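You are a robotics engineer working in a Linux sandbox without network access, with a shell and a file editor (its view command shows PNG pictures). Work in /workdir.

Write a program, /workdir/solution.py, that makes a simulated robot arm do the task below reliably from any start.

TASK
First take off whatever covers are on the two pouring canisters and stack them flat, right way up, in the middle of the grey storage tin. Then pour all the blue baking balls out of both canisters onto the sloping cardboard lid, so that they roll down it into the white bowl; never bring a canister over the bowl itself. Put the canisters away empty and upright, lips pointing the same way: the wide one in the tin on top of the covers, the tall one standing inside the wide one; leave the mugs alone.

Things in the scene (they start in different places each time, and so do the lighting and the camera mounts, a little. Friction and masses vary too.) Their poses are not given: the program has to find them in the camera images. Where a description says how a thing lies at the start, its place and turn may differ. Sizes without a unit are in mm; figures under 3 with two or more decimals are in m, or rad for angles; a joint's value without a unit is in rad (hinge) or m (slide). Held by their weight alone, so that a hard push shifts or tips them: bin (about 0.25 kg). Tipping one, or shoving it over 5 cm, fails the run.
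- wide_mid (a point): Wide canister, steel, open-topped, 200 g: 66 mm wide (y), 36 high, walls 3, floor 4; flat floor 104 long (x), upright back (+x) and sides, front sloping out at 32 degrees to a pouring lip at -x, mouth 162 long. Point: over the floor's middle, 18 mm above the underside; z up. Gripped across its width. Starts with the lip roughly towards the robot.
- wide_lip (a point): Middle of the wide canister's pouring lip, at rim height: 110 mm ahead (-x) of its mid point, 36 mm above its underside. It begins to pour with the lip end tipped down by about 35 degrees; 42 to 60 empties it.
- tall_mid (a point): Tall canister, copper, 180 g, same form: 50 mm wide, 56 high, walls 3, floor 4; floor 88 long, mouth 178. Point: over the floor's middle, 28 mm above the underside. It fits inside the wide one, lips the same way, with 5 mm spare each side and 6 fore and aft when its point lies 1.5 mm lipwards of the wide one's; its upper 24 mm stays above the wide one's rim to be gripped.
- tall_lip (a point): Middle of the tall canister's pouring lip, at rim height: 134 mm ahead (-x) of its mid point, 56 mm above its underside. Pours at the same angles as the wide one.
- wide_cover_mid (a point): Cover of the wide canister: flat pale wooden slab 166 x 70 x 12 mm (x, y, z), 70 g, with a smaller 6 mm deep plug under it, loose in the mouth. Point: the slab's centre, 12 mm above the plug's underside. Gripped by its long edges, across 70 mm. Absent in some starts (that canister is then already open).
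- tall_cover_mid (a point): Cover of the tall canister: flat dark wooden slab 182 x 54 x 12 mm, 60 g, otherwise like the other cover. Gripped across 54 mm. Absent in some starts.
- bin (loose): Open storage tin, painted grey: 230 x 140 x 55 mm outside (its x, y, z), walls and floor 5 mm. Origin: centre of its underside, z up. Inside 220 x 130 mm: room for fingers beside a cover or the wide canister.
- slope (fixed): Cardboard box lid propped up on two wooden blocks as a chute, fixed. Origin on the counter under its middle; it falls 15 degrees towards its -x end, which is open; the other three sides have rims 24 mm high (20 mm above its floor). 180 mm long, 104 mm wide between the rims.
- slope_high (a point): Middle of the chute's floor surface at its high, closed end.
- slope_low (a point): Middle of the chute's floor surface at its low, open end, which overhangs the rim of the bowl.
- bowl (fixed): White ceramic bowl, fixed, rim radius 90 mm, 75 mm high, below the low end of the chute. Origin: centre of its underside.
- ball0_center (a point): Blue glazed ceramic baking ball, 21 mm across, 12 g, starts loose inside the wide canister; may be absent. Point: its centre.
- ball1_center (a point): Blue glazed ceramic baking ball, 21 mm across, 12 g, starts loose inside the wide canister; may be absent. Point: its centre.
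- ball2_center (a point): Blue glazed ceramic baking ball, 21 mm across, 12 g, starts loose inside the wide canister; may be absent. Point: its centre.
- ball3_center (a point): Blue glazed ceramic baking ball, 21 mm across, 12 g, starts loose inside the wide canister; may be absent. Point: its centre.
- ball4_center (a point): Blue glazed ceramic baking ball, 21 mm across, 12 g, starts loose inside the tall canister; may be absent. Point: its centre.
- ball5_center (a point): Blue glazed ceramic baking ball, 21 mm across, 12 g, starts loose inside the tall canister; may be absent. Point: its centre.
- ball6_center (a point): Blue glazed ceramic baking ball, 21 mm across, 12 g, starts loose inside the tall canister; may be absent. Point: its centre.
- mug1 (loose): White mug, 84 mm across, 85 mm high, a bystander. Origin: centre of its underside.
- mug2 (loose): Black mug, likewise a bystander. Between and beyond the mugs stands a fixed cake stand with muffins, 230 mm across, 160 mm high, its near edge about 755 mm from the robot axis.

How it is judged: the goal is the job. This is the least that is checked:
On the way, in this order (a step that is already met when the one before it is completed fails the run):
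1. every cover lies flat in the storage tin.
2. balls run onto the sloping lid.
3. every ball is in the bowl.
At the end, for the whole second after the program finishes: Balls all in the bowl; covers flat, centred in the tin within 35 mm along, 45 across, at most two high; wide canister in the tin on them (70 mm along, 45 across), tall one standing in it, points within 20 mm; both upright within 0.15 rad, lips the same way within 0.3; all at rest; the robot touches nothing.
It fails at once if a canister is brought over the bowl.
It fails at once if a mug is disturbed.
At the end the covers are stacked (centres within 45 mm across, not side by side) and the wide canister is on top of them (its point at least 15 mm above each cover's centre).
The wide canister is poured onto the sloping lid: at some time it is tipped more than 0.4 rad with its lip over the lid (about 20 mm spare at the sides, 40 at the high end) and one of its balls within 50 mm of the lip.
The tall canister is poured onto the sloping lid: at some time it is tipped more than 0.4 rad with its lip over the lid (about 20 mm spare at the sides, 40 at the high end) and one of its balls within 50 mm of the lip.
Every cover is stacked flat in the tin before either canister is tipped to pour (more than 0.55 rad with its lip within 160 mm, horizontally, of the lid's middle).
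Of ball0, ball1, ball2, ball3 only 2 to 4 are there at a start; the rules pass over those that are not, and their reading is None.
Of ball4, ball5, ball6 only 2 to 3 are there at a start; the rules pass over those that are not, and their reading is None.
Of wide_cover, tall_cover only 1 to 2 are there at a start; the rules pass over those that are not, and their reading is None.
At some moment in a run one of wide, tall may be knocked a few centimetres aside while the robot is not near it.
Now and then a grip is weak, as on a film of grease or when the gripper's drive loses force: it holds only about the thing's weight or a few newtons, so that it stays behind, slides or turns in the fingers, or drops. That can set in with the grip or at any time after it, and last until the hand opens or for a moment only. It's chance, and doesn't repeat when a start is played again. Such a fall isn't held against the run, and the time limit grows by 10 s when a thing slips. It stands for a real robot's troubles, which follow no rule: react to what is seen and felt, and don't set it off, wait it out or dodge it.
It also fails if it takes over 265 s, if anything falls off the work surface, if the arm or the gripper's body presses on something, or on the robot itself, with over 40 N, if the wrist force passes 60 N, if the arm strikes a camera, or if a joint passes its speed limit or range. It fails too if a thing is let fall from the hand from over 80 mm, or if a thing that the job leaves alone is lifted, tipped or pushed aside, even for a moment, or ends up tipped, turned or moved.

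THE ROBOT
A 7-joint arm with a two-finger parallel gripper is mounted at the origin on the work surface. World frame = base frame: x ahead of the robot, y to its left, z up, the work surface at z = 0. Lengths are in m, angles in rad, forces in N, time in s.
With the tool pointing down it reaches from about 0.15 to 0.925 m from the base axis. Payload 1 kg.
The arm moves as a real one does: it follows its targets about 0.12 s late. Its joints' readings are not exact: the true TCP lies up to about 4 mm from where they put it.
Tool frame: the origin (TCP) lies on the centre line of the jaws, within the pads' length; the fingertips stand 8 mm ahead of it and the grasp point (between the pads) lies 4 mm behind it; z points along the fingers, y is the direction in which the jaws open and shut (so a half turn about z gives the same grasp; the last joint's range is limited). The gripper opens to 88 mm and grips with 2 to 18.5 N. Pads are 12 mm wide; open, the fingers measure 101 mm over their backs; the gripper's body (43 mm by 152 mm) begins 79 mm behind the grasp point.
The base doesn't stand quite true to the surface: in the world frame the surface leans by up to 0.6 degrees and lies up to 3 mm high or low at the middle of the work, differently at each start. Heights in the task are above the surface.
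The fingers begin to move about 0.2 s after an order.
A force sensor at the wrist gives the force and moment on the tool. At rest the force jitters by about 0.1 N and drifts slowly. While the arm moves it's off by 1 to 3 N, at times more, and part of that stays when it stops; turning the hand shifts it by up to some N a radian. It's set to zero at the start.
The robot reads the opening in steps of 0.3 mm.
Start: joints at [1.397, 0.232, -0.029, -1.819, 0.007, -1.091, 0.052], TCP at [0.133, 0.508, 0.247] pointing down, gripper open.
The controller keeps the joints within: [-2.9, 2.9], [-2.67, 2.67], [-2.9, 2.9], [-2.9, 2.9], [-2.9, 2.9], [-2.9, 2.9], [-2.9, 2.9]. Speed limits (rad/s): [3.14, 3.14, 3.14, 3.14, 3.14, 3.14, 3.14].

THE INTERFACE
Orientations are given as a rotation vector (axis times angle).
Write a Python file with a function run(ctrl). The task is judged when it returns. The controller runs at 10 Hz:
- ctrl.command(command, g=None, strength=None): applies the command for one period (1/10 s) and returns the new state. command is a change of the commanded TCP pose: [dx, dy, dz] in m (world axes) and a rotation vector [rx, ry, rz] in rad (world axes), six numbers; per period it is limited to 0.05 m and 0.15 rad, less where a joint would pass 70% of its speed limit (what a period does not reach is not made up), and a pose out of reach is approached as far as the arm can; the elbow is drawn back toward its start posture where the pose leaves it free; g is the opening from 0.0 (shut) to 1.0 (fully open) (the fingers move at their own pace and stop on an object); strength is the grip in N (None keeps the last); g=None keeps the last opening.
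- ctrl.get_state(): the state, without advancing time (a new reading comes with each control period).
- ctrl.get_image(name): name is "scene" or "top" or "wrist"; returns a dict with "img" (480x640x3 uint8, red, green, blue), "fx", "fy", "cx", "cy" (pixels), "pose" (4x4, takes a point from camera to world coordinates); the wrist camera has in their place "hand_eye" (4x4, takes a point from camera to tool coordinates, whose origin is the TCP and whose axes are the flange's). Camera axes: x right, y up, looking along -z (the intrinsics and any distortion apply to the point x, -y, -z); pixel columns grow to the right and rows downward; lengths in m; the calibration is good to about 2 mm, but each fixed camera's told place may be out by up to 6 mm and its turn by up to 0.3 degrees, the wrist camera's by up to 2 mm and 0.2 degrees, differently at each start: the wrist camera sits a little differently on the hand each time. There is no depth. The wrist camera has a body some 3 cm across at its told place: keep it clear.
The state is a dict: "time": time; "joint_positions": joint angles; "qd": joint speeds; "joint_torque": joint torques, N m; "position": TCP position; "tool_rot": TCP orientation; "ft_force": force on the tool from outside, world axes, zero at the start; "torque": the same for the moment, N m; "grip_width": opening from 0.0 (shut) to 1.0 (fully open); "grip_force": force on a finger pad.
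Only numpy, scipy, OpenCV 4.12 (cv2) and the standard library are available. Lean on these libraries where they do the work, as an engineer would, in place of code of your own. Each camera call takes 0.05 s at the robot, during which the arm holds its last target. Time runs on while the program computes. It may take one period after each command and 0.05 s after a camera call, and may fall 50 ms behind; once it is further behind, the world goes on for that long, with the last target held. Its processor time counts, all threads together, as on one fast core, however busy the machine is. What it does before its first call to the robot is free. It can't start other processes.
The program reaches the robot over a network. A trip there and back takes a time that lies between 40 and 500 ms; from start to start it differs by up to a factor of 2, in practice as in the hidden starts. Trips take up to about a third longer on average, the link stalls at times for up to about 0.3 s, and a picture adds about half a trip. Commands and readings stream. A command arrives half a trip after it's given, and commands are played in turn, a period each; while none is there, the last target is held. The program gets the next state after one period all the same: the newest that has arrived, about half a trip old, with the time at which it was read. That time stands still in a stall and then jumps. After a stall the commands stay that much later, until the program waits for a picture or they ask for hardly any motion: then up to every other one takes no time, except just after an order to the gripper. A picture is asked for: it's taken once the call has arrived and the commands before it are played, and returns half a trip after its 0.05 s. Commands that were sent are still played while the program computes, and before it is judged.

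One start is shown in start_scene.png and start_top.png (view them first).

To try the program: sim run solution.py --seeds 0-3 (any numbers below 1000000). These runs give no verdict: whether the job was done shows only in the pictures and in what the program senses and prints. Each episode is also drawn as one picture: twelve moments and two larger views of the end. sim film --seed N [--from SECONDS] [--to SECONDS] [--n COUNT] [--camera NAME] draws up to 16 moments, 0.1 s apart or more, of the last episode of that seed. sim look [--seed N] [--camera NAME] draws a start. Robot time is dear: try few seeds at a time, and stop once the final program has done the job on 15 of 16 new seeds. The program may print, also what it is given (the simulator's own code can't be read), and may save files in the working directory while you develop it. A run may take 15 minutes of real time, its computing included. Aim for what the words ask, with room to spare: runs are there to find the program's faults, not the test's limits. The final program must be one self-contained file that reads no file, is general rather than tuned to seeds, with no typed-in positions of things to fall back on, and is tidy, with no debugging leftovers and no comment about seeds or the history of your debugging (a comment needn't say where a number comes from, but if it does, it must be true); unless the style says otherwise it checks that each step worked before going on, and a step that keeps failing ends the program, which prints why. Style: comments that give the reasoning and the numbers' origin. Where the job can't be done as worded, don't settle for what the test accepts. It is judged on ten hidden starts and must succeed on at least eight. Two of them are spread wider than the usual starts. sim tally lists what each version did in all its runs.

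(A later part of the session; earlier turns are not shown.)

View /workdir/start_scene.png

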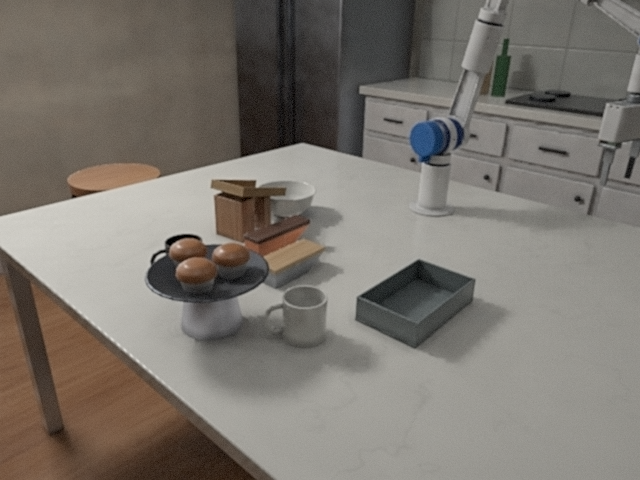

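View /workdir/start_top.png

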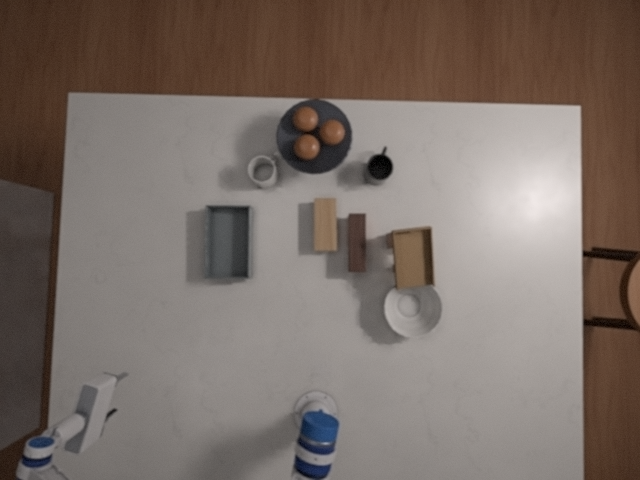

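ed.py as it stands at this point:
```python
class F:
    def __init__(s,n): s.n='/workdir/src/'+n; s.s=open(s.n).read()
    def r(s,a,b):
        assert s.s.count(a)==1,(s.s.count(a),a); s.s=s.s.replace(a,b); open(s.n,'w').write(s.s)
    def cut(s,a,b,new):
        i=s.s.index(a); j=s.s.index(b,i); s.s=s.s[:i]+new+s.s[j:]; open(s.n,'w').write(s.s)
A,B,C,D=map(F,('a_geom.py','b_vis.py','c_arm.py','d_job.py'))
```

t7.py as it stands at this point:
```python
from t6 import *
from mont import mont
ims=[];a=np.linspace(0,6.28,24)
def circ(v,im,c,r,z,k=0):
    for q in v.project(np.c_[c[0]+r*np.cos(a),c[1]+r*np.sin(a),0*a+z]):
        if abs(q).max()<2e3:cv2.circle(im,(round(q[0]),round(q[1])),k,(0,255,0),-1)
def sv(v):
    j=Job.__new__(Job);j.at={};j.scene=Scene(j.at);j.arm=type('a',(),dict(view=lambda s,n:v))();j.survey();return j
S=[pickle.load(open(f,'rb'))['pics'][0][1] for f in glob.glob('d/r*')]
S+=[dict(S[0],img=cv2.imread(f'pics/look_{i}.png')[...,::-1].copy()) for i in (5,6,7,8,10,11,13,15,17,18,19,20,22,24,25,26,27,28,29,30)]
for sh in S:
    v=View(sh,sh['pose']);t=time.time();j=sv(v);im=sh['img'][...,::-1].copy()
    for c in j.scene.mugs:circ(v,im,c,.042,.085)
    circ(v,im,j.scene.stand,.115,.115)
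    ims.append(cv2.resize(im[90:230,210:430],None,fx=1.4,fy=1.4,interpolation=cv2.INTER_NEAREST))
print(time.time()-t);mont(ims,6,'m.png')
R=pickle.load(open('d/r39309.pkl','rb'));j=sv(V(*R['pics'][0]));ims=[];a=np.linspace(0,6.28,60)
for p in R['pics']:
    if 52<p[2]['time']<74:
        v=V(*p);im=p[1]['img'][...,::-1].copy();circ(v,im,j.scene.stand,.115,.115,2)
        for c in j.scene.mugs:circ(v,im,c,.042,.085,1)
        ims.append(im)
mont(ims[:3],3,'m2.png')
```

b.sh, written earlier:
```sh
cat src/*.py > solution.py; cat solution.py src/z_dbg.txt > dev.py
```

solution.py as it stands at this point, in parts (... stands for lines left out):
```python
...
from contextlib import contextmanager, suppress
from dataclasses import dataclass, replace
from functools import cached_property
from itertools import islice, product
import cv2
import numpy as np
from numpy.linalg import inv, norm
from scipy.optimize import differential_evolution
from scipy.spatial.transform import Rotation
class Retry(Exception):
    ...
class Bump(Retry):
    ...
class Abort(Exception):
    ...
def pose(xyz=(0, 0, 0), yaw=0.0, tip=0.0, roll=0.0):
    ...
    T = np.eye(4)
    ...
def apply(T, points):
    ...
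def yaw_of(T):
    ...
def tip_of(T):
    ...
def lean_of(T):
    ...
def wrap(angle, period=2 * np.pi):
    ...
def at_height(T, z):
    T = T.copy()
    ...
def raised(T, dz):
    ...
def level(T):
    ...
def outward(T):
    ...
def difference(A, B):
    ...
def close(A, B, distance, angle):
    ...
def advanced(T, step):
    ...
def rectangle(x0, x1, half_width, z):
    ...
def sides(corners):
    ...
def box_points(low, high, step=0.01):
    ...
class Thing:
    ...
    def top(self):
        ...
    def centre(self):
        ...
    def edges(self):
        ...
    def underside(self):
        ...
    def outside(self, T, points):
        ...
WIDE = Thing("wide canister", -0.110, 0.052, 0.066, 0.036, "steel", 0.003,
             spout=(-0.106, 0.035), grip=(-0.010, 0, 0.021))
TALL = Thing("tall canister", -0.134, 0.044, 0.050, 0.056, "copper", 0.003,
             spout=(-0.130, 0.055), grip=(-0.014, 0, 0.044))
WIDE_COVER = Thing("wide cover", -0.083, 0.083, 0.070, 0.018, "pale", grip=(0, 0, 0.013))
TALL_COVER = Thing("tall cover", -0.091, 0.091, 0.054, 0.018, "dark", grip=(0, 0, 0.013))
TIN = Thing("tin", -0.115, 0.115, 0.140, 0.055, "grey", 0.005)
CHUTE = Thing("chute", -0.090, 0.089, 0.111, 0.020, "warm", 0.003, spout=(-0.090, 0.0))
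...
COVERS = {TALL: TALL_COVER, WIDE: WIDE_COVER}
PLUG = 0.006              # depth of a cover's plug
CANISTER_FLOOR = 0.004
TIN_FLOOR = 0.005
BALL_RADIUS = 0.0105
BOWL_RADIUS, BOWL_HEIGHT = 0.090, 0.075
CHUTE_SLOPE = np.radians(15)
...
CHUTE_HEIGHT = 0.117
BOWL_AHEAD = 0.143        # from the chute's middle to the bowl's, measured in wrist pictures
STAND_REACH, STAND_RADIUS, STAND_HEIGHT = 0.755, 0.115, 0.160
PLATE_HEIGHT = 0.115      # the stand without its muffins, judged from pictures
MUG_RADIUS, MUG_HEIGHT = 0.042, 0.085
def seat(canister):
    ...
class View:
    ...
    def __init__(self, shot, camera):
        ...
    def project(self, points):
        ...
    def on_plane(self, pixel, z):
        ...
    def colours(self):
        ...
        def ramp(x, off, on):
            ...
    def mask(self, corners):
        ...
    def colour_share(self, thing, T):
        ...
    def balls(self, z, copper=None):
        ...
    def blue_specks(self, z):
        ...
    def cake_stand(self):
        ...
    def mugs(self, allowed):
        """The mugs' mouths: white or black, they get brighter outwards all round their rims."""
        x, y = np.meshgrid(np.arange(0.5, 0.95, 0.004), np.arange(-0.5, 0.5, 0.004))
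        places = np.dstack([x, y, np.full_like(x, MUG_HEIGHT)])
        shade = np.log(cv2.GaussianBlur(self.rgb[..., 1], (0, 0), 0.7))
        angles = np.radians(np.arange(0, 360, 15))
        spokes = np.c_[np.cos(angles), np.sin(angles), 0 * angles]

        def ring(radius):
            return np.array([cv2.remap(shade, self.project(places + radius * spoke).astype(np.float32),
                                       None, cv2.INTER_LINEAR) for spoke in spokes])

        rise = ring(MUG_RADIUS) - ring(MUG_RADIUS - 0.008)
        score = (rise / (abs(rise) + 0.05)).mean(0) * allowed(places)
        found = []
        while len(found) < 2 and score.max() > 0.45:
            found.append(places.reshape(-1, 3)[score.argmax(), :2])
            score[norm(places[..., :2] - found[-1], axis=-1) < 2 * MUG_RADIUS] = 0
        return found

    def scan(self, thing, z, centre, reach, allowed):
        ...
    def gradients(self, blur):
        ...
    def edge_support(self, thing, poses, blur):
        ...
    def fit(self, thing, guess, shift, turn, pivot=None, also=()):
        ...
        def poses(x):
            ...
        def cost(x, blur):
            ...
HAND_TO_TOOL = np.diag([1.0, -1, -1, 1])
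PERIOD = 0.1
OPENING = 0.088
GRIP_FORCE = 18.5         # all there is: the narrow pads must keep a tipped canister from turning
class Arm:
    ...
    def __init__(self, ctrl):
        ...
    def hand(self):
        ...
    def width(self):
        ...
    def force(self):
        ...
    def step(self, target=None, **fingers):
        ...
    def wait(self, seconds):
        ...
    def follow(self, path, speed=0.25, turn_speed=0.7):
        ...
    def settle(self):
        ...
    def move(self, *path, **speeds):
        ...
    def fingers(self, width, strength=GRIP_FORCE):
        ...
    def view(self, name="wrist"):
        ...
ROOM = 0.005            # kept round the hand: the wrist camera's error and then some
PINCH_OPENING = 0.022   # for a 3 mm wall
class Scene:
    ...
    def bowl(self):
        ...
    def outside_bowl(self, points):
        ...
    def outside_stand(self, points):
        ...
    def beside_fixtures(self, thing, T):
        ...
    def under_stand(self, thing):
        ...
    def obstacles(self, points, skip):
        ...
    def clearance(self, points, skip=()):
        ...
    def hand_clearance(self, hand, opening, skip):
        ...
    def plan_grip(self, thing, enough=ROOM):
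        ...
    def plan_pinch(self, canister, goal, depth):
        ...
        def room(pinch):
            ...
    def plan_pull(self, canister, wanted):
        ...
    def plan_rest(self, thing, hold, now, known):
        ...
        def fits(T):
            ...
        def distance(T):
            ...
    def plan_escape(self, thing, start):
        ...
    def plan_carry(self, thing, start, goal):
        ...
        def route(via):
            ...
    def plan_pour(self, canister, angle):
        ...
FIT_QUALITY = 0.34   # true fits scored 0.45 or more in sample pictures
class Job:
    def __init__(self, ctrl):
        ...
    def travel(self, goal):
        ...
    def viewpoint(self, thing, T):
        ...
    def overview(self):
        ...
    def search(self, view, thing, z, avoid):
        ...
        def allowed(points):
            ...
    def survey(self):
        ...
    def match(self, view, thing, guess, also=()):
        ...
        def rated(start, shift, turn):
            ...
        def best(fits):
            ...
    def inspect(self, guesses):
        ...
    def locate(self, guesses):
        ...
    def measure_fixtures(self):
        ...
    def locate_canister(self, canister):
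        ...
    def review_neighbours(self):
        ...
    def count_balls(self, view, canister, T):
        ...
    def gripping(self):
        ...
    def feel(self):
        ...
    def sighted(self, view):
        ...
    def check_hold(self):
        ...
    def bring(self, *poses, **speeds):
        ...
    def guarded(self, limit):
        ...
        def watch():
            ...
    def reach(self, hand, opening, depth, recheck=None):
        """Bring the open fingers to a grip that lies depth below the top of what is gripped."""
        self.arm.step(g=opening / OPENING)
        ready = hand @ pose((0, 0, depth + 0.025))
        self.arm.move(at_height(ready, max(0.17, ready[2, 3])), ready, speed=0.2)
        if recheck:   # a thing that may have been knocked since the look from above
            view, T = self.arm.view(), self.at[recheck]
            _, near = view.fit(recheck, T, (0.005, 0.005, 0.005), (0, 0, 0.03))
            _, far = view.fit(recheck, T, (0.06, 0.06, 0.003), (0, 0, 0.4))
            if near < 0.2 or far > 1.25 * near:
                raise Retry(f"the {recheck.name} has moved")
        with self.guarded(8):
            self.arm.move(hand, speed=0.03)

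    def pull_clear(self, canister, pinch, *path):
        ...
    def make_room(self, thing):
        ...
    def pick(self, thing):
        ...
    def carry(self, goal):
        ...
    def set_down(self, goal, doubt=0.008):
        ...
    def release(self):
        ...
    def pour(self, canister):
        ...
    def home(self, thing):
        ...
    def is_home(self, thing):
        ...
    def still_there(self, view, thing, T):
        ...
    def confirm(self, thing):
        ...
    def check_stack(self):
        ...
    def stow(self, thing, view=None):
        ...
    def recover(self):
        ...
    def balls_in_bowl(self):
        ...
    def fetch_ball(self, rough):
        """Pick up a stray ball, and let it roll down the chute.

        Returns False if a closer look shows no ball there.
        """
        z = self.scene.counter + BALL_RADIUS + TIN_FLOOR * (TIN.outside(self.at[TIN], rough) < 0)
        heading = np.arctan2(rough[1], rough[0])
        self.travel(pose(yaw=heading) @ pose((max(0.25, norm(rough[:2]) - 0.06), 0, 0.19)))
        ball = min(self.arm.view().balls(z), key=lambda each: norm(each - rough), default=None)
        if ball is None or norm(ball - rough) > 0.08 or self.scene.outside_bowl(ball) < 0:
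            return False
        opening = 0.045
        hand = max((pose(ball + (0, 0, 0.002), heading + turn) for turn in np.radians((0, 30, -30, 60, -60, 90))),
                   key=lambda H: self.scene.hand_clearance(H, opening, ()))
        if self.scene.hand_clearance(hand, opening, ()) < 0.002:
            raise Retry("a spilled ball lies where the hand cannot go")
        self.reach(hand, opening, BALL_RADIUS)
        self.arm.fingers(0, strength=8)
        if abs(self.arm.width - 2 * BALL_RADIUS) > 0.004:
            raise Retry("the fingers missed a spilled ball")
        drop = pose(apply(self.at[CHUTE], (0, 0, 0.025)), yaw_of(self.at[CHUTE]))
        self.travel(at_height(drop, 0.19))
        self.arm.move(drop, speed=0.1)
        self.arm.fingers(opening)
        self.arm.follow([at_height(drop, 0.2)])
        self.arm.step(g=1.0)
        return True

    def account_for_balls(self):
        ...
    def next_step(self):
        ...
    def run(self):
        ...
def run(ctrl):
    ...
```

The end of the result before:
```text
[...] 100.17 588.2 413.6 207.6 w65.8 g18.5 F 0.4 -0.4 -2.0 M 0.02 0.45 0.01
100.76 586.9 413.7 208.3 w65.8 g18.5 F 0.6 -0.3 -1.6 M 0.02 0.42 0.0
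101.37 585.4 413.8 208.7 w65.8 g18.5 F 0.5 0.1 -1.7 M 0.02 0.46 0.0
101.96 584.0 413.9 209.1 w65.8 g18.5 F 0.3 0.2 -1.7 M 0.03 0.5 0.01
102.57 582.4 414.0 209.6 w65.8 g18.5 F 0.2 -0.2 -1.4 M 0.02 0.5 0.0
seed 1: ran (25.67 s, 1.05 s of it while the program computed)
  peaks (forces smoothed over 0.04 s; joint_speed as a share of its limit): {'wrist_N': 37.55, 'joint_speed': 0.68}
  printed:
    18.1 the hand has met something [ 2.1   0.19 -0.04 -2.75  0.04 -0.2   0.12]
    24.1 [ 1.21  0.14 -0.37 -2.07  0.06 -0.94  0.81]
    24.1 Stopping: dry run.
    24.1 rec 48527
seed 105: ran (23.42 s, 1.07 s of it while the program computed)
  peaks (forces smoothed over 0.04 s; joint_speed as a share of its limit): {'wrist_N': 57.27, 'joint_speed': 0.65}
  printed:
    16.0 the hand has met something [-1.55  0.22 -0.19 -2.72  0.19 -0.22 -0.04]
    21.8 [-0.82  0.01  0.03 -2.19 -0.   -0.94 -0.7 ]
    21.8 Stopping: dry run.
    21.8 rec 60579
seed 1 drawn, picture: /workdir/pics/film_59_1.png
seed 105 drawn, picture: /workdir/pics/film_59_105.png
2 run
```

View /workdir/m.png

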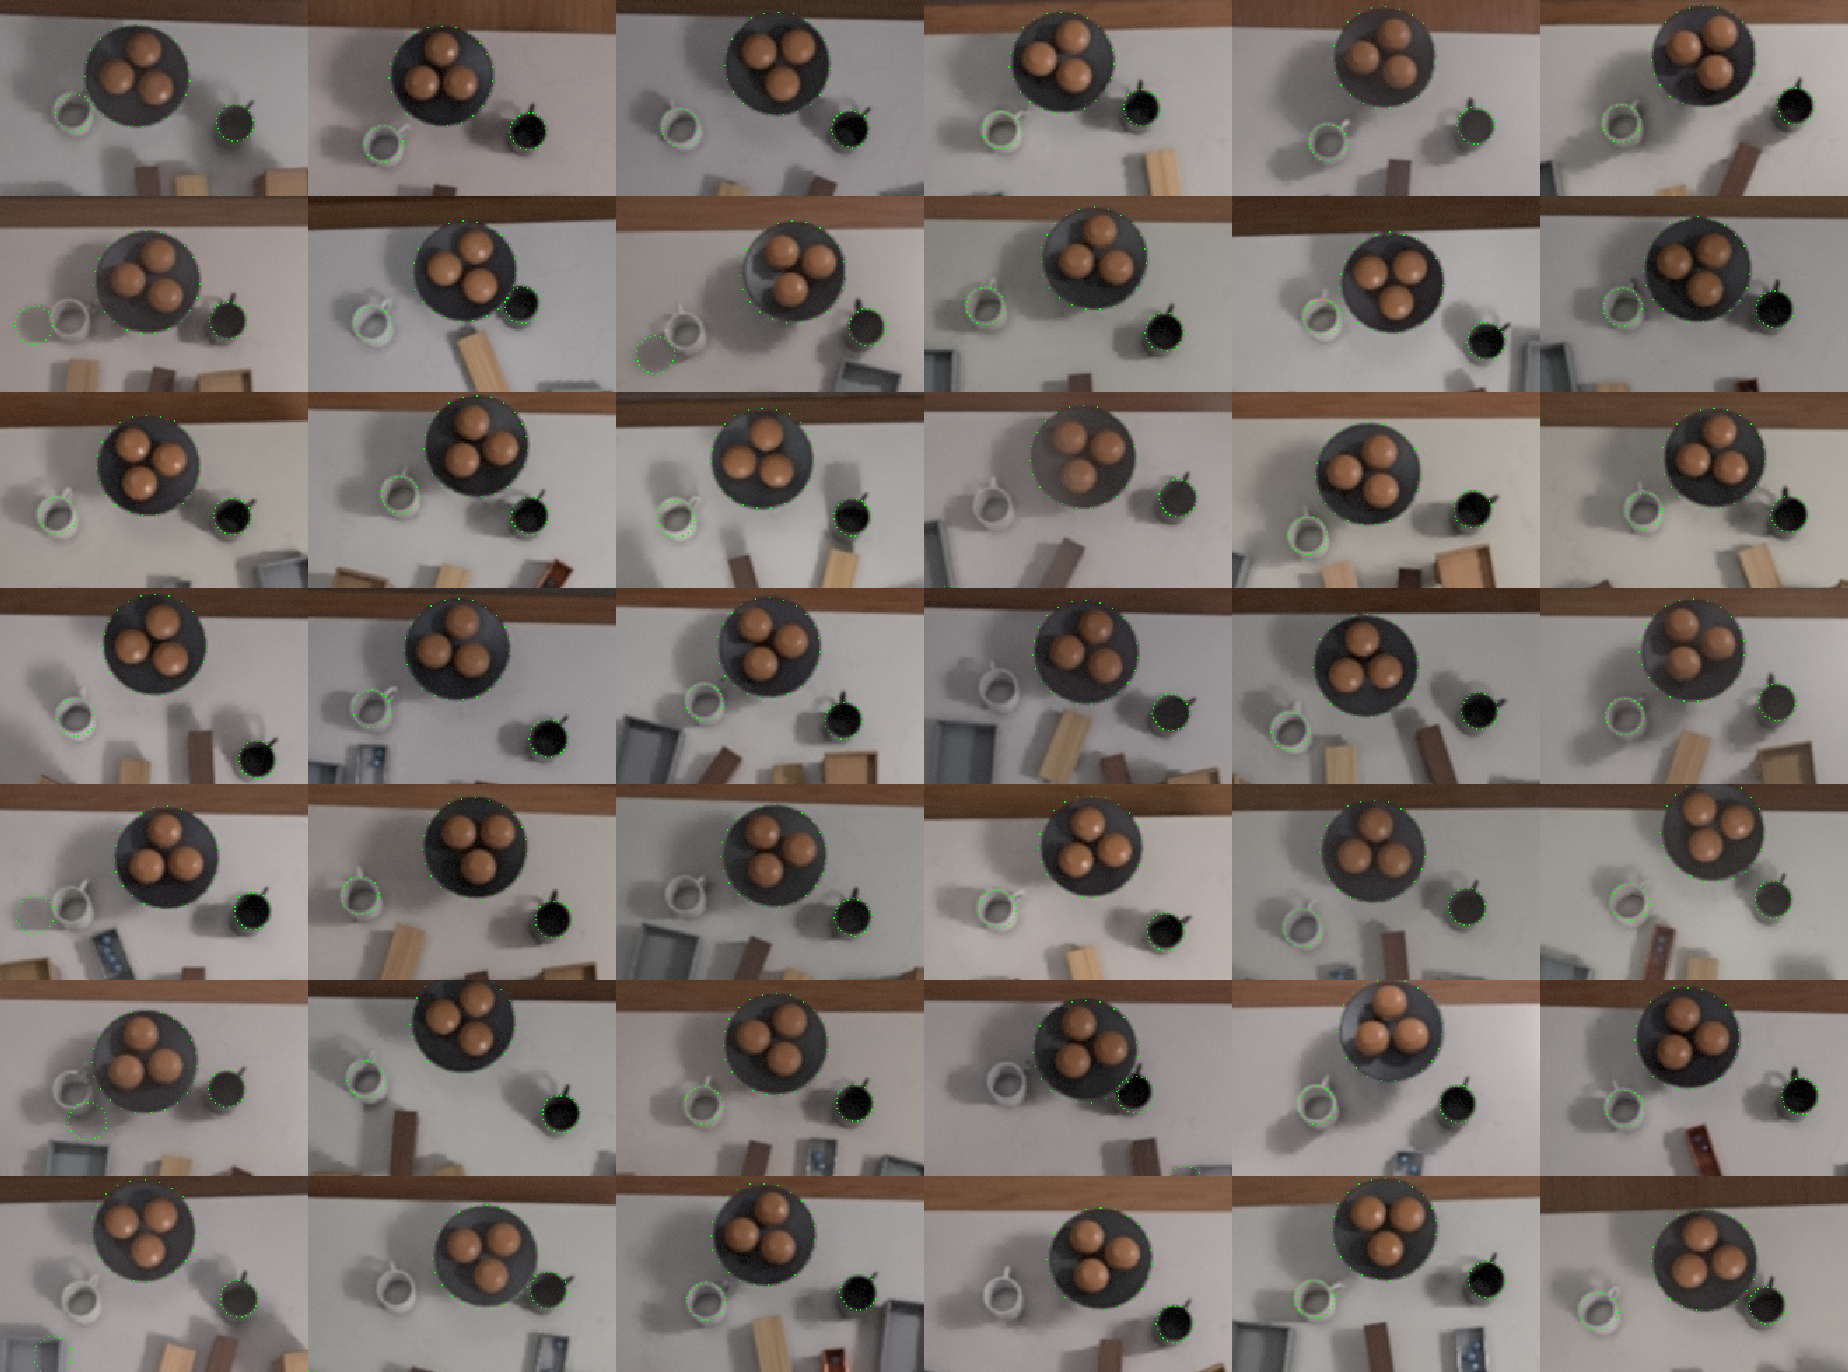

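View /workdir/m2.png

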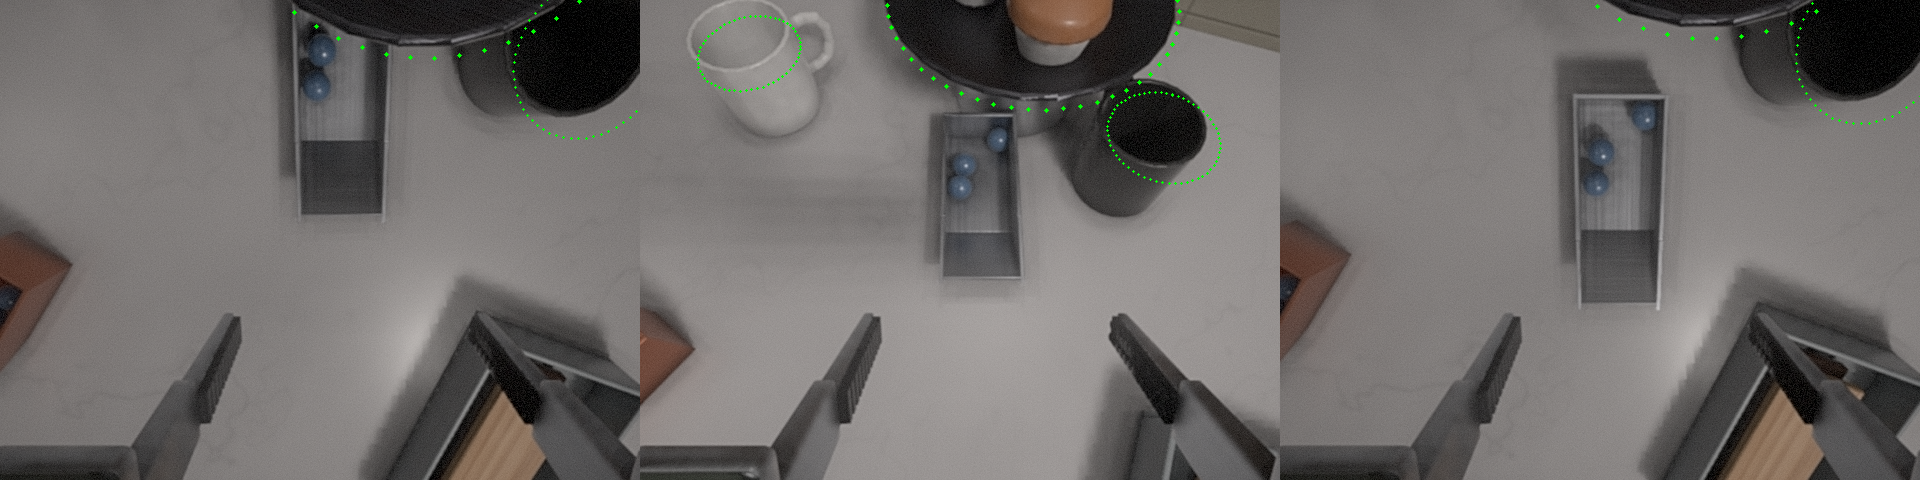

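```bash
cd /workdir; python3 - <<'E'
from ed import *
B.r("The mugs' mouths: white or black, they get brighter outwards all round their rims.","The mugs' mouths: the black one is a dark disc, the white one a thin bright ring.")
B.cut("        rise = ring(","    def scan",'''        inner, rim, outer = (ring(MUG_RADIUS + offset) for offset in (-0.009, -0.002, 0.005))
        found, free = [], allowed(places)
        for contrast, typical in ((outer - inner, 0.4), (rim - (inner + outer) / 2, 0.04)):
            score = (contrast / (abs(contrast) + typical)).mean(0) * free
            if score.max() > 0.3:
                found.append(places.reshape(-1, 3)[score.argmax(), :2])
                free &= norm(places[..., :2] - found[-1], axis=-1) > 2 * MUG_RADIUS
        return found

''')
D.r('''        self.reach(hand, opening, BALL_RADIUS)
''','''        # Far from where it was measured, the counter's lean can be 8 mm: feel for it.
        self.reach(raised(hand, 0.008), opening, BALL_RADIUS)
        with suppress(Bump), self.guarded(2):
            self.arm.move(raised(hand, -0.008), speed=0.005)
        self.arm.move(raised(self.arm.target, 0.001))
''')
D.r("self.arm.move(hand, speed=0.03)","self.arm.move(hand, speed=0.025)")
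E
sh b.sh inj.txt; cp dev.py dev_t.py; sh b.sh; python3 t7.py; sim run dev_t.py --seeds 105
```

View /workdir/m.png

```text
0.9993512630462646
seed 105: ran (27.36 s, 1.26 s of it while the program computed)
  peaks (forces smoothed over 0.04 s; joint_speed as a share of its limit): {'wrist_N': 45.13, 'joint_speed': 0.65}
  printed:
    19.7 the fingers missed a spilled ball [-1.56  0.21 -0.18 -2.72  0.17 -0.22 -0.01]
    25.7 [-0.82  0.01  0.03 -2.19 -0.   -0.94 -0.7 ]
    25.7 Stopping: dry run.
    25.7 rec 60579
seed 105 drawn, picture: /workdir/pics/film_60_105.png
1 run
```

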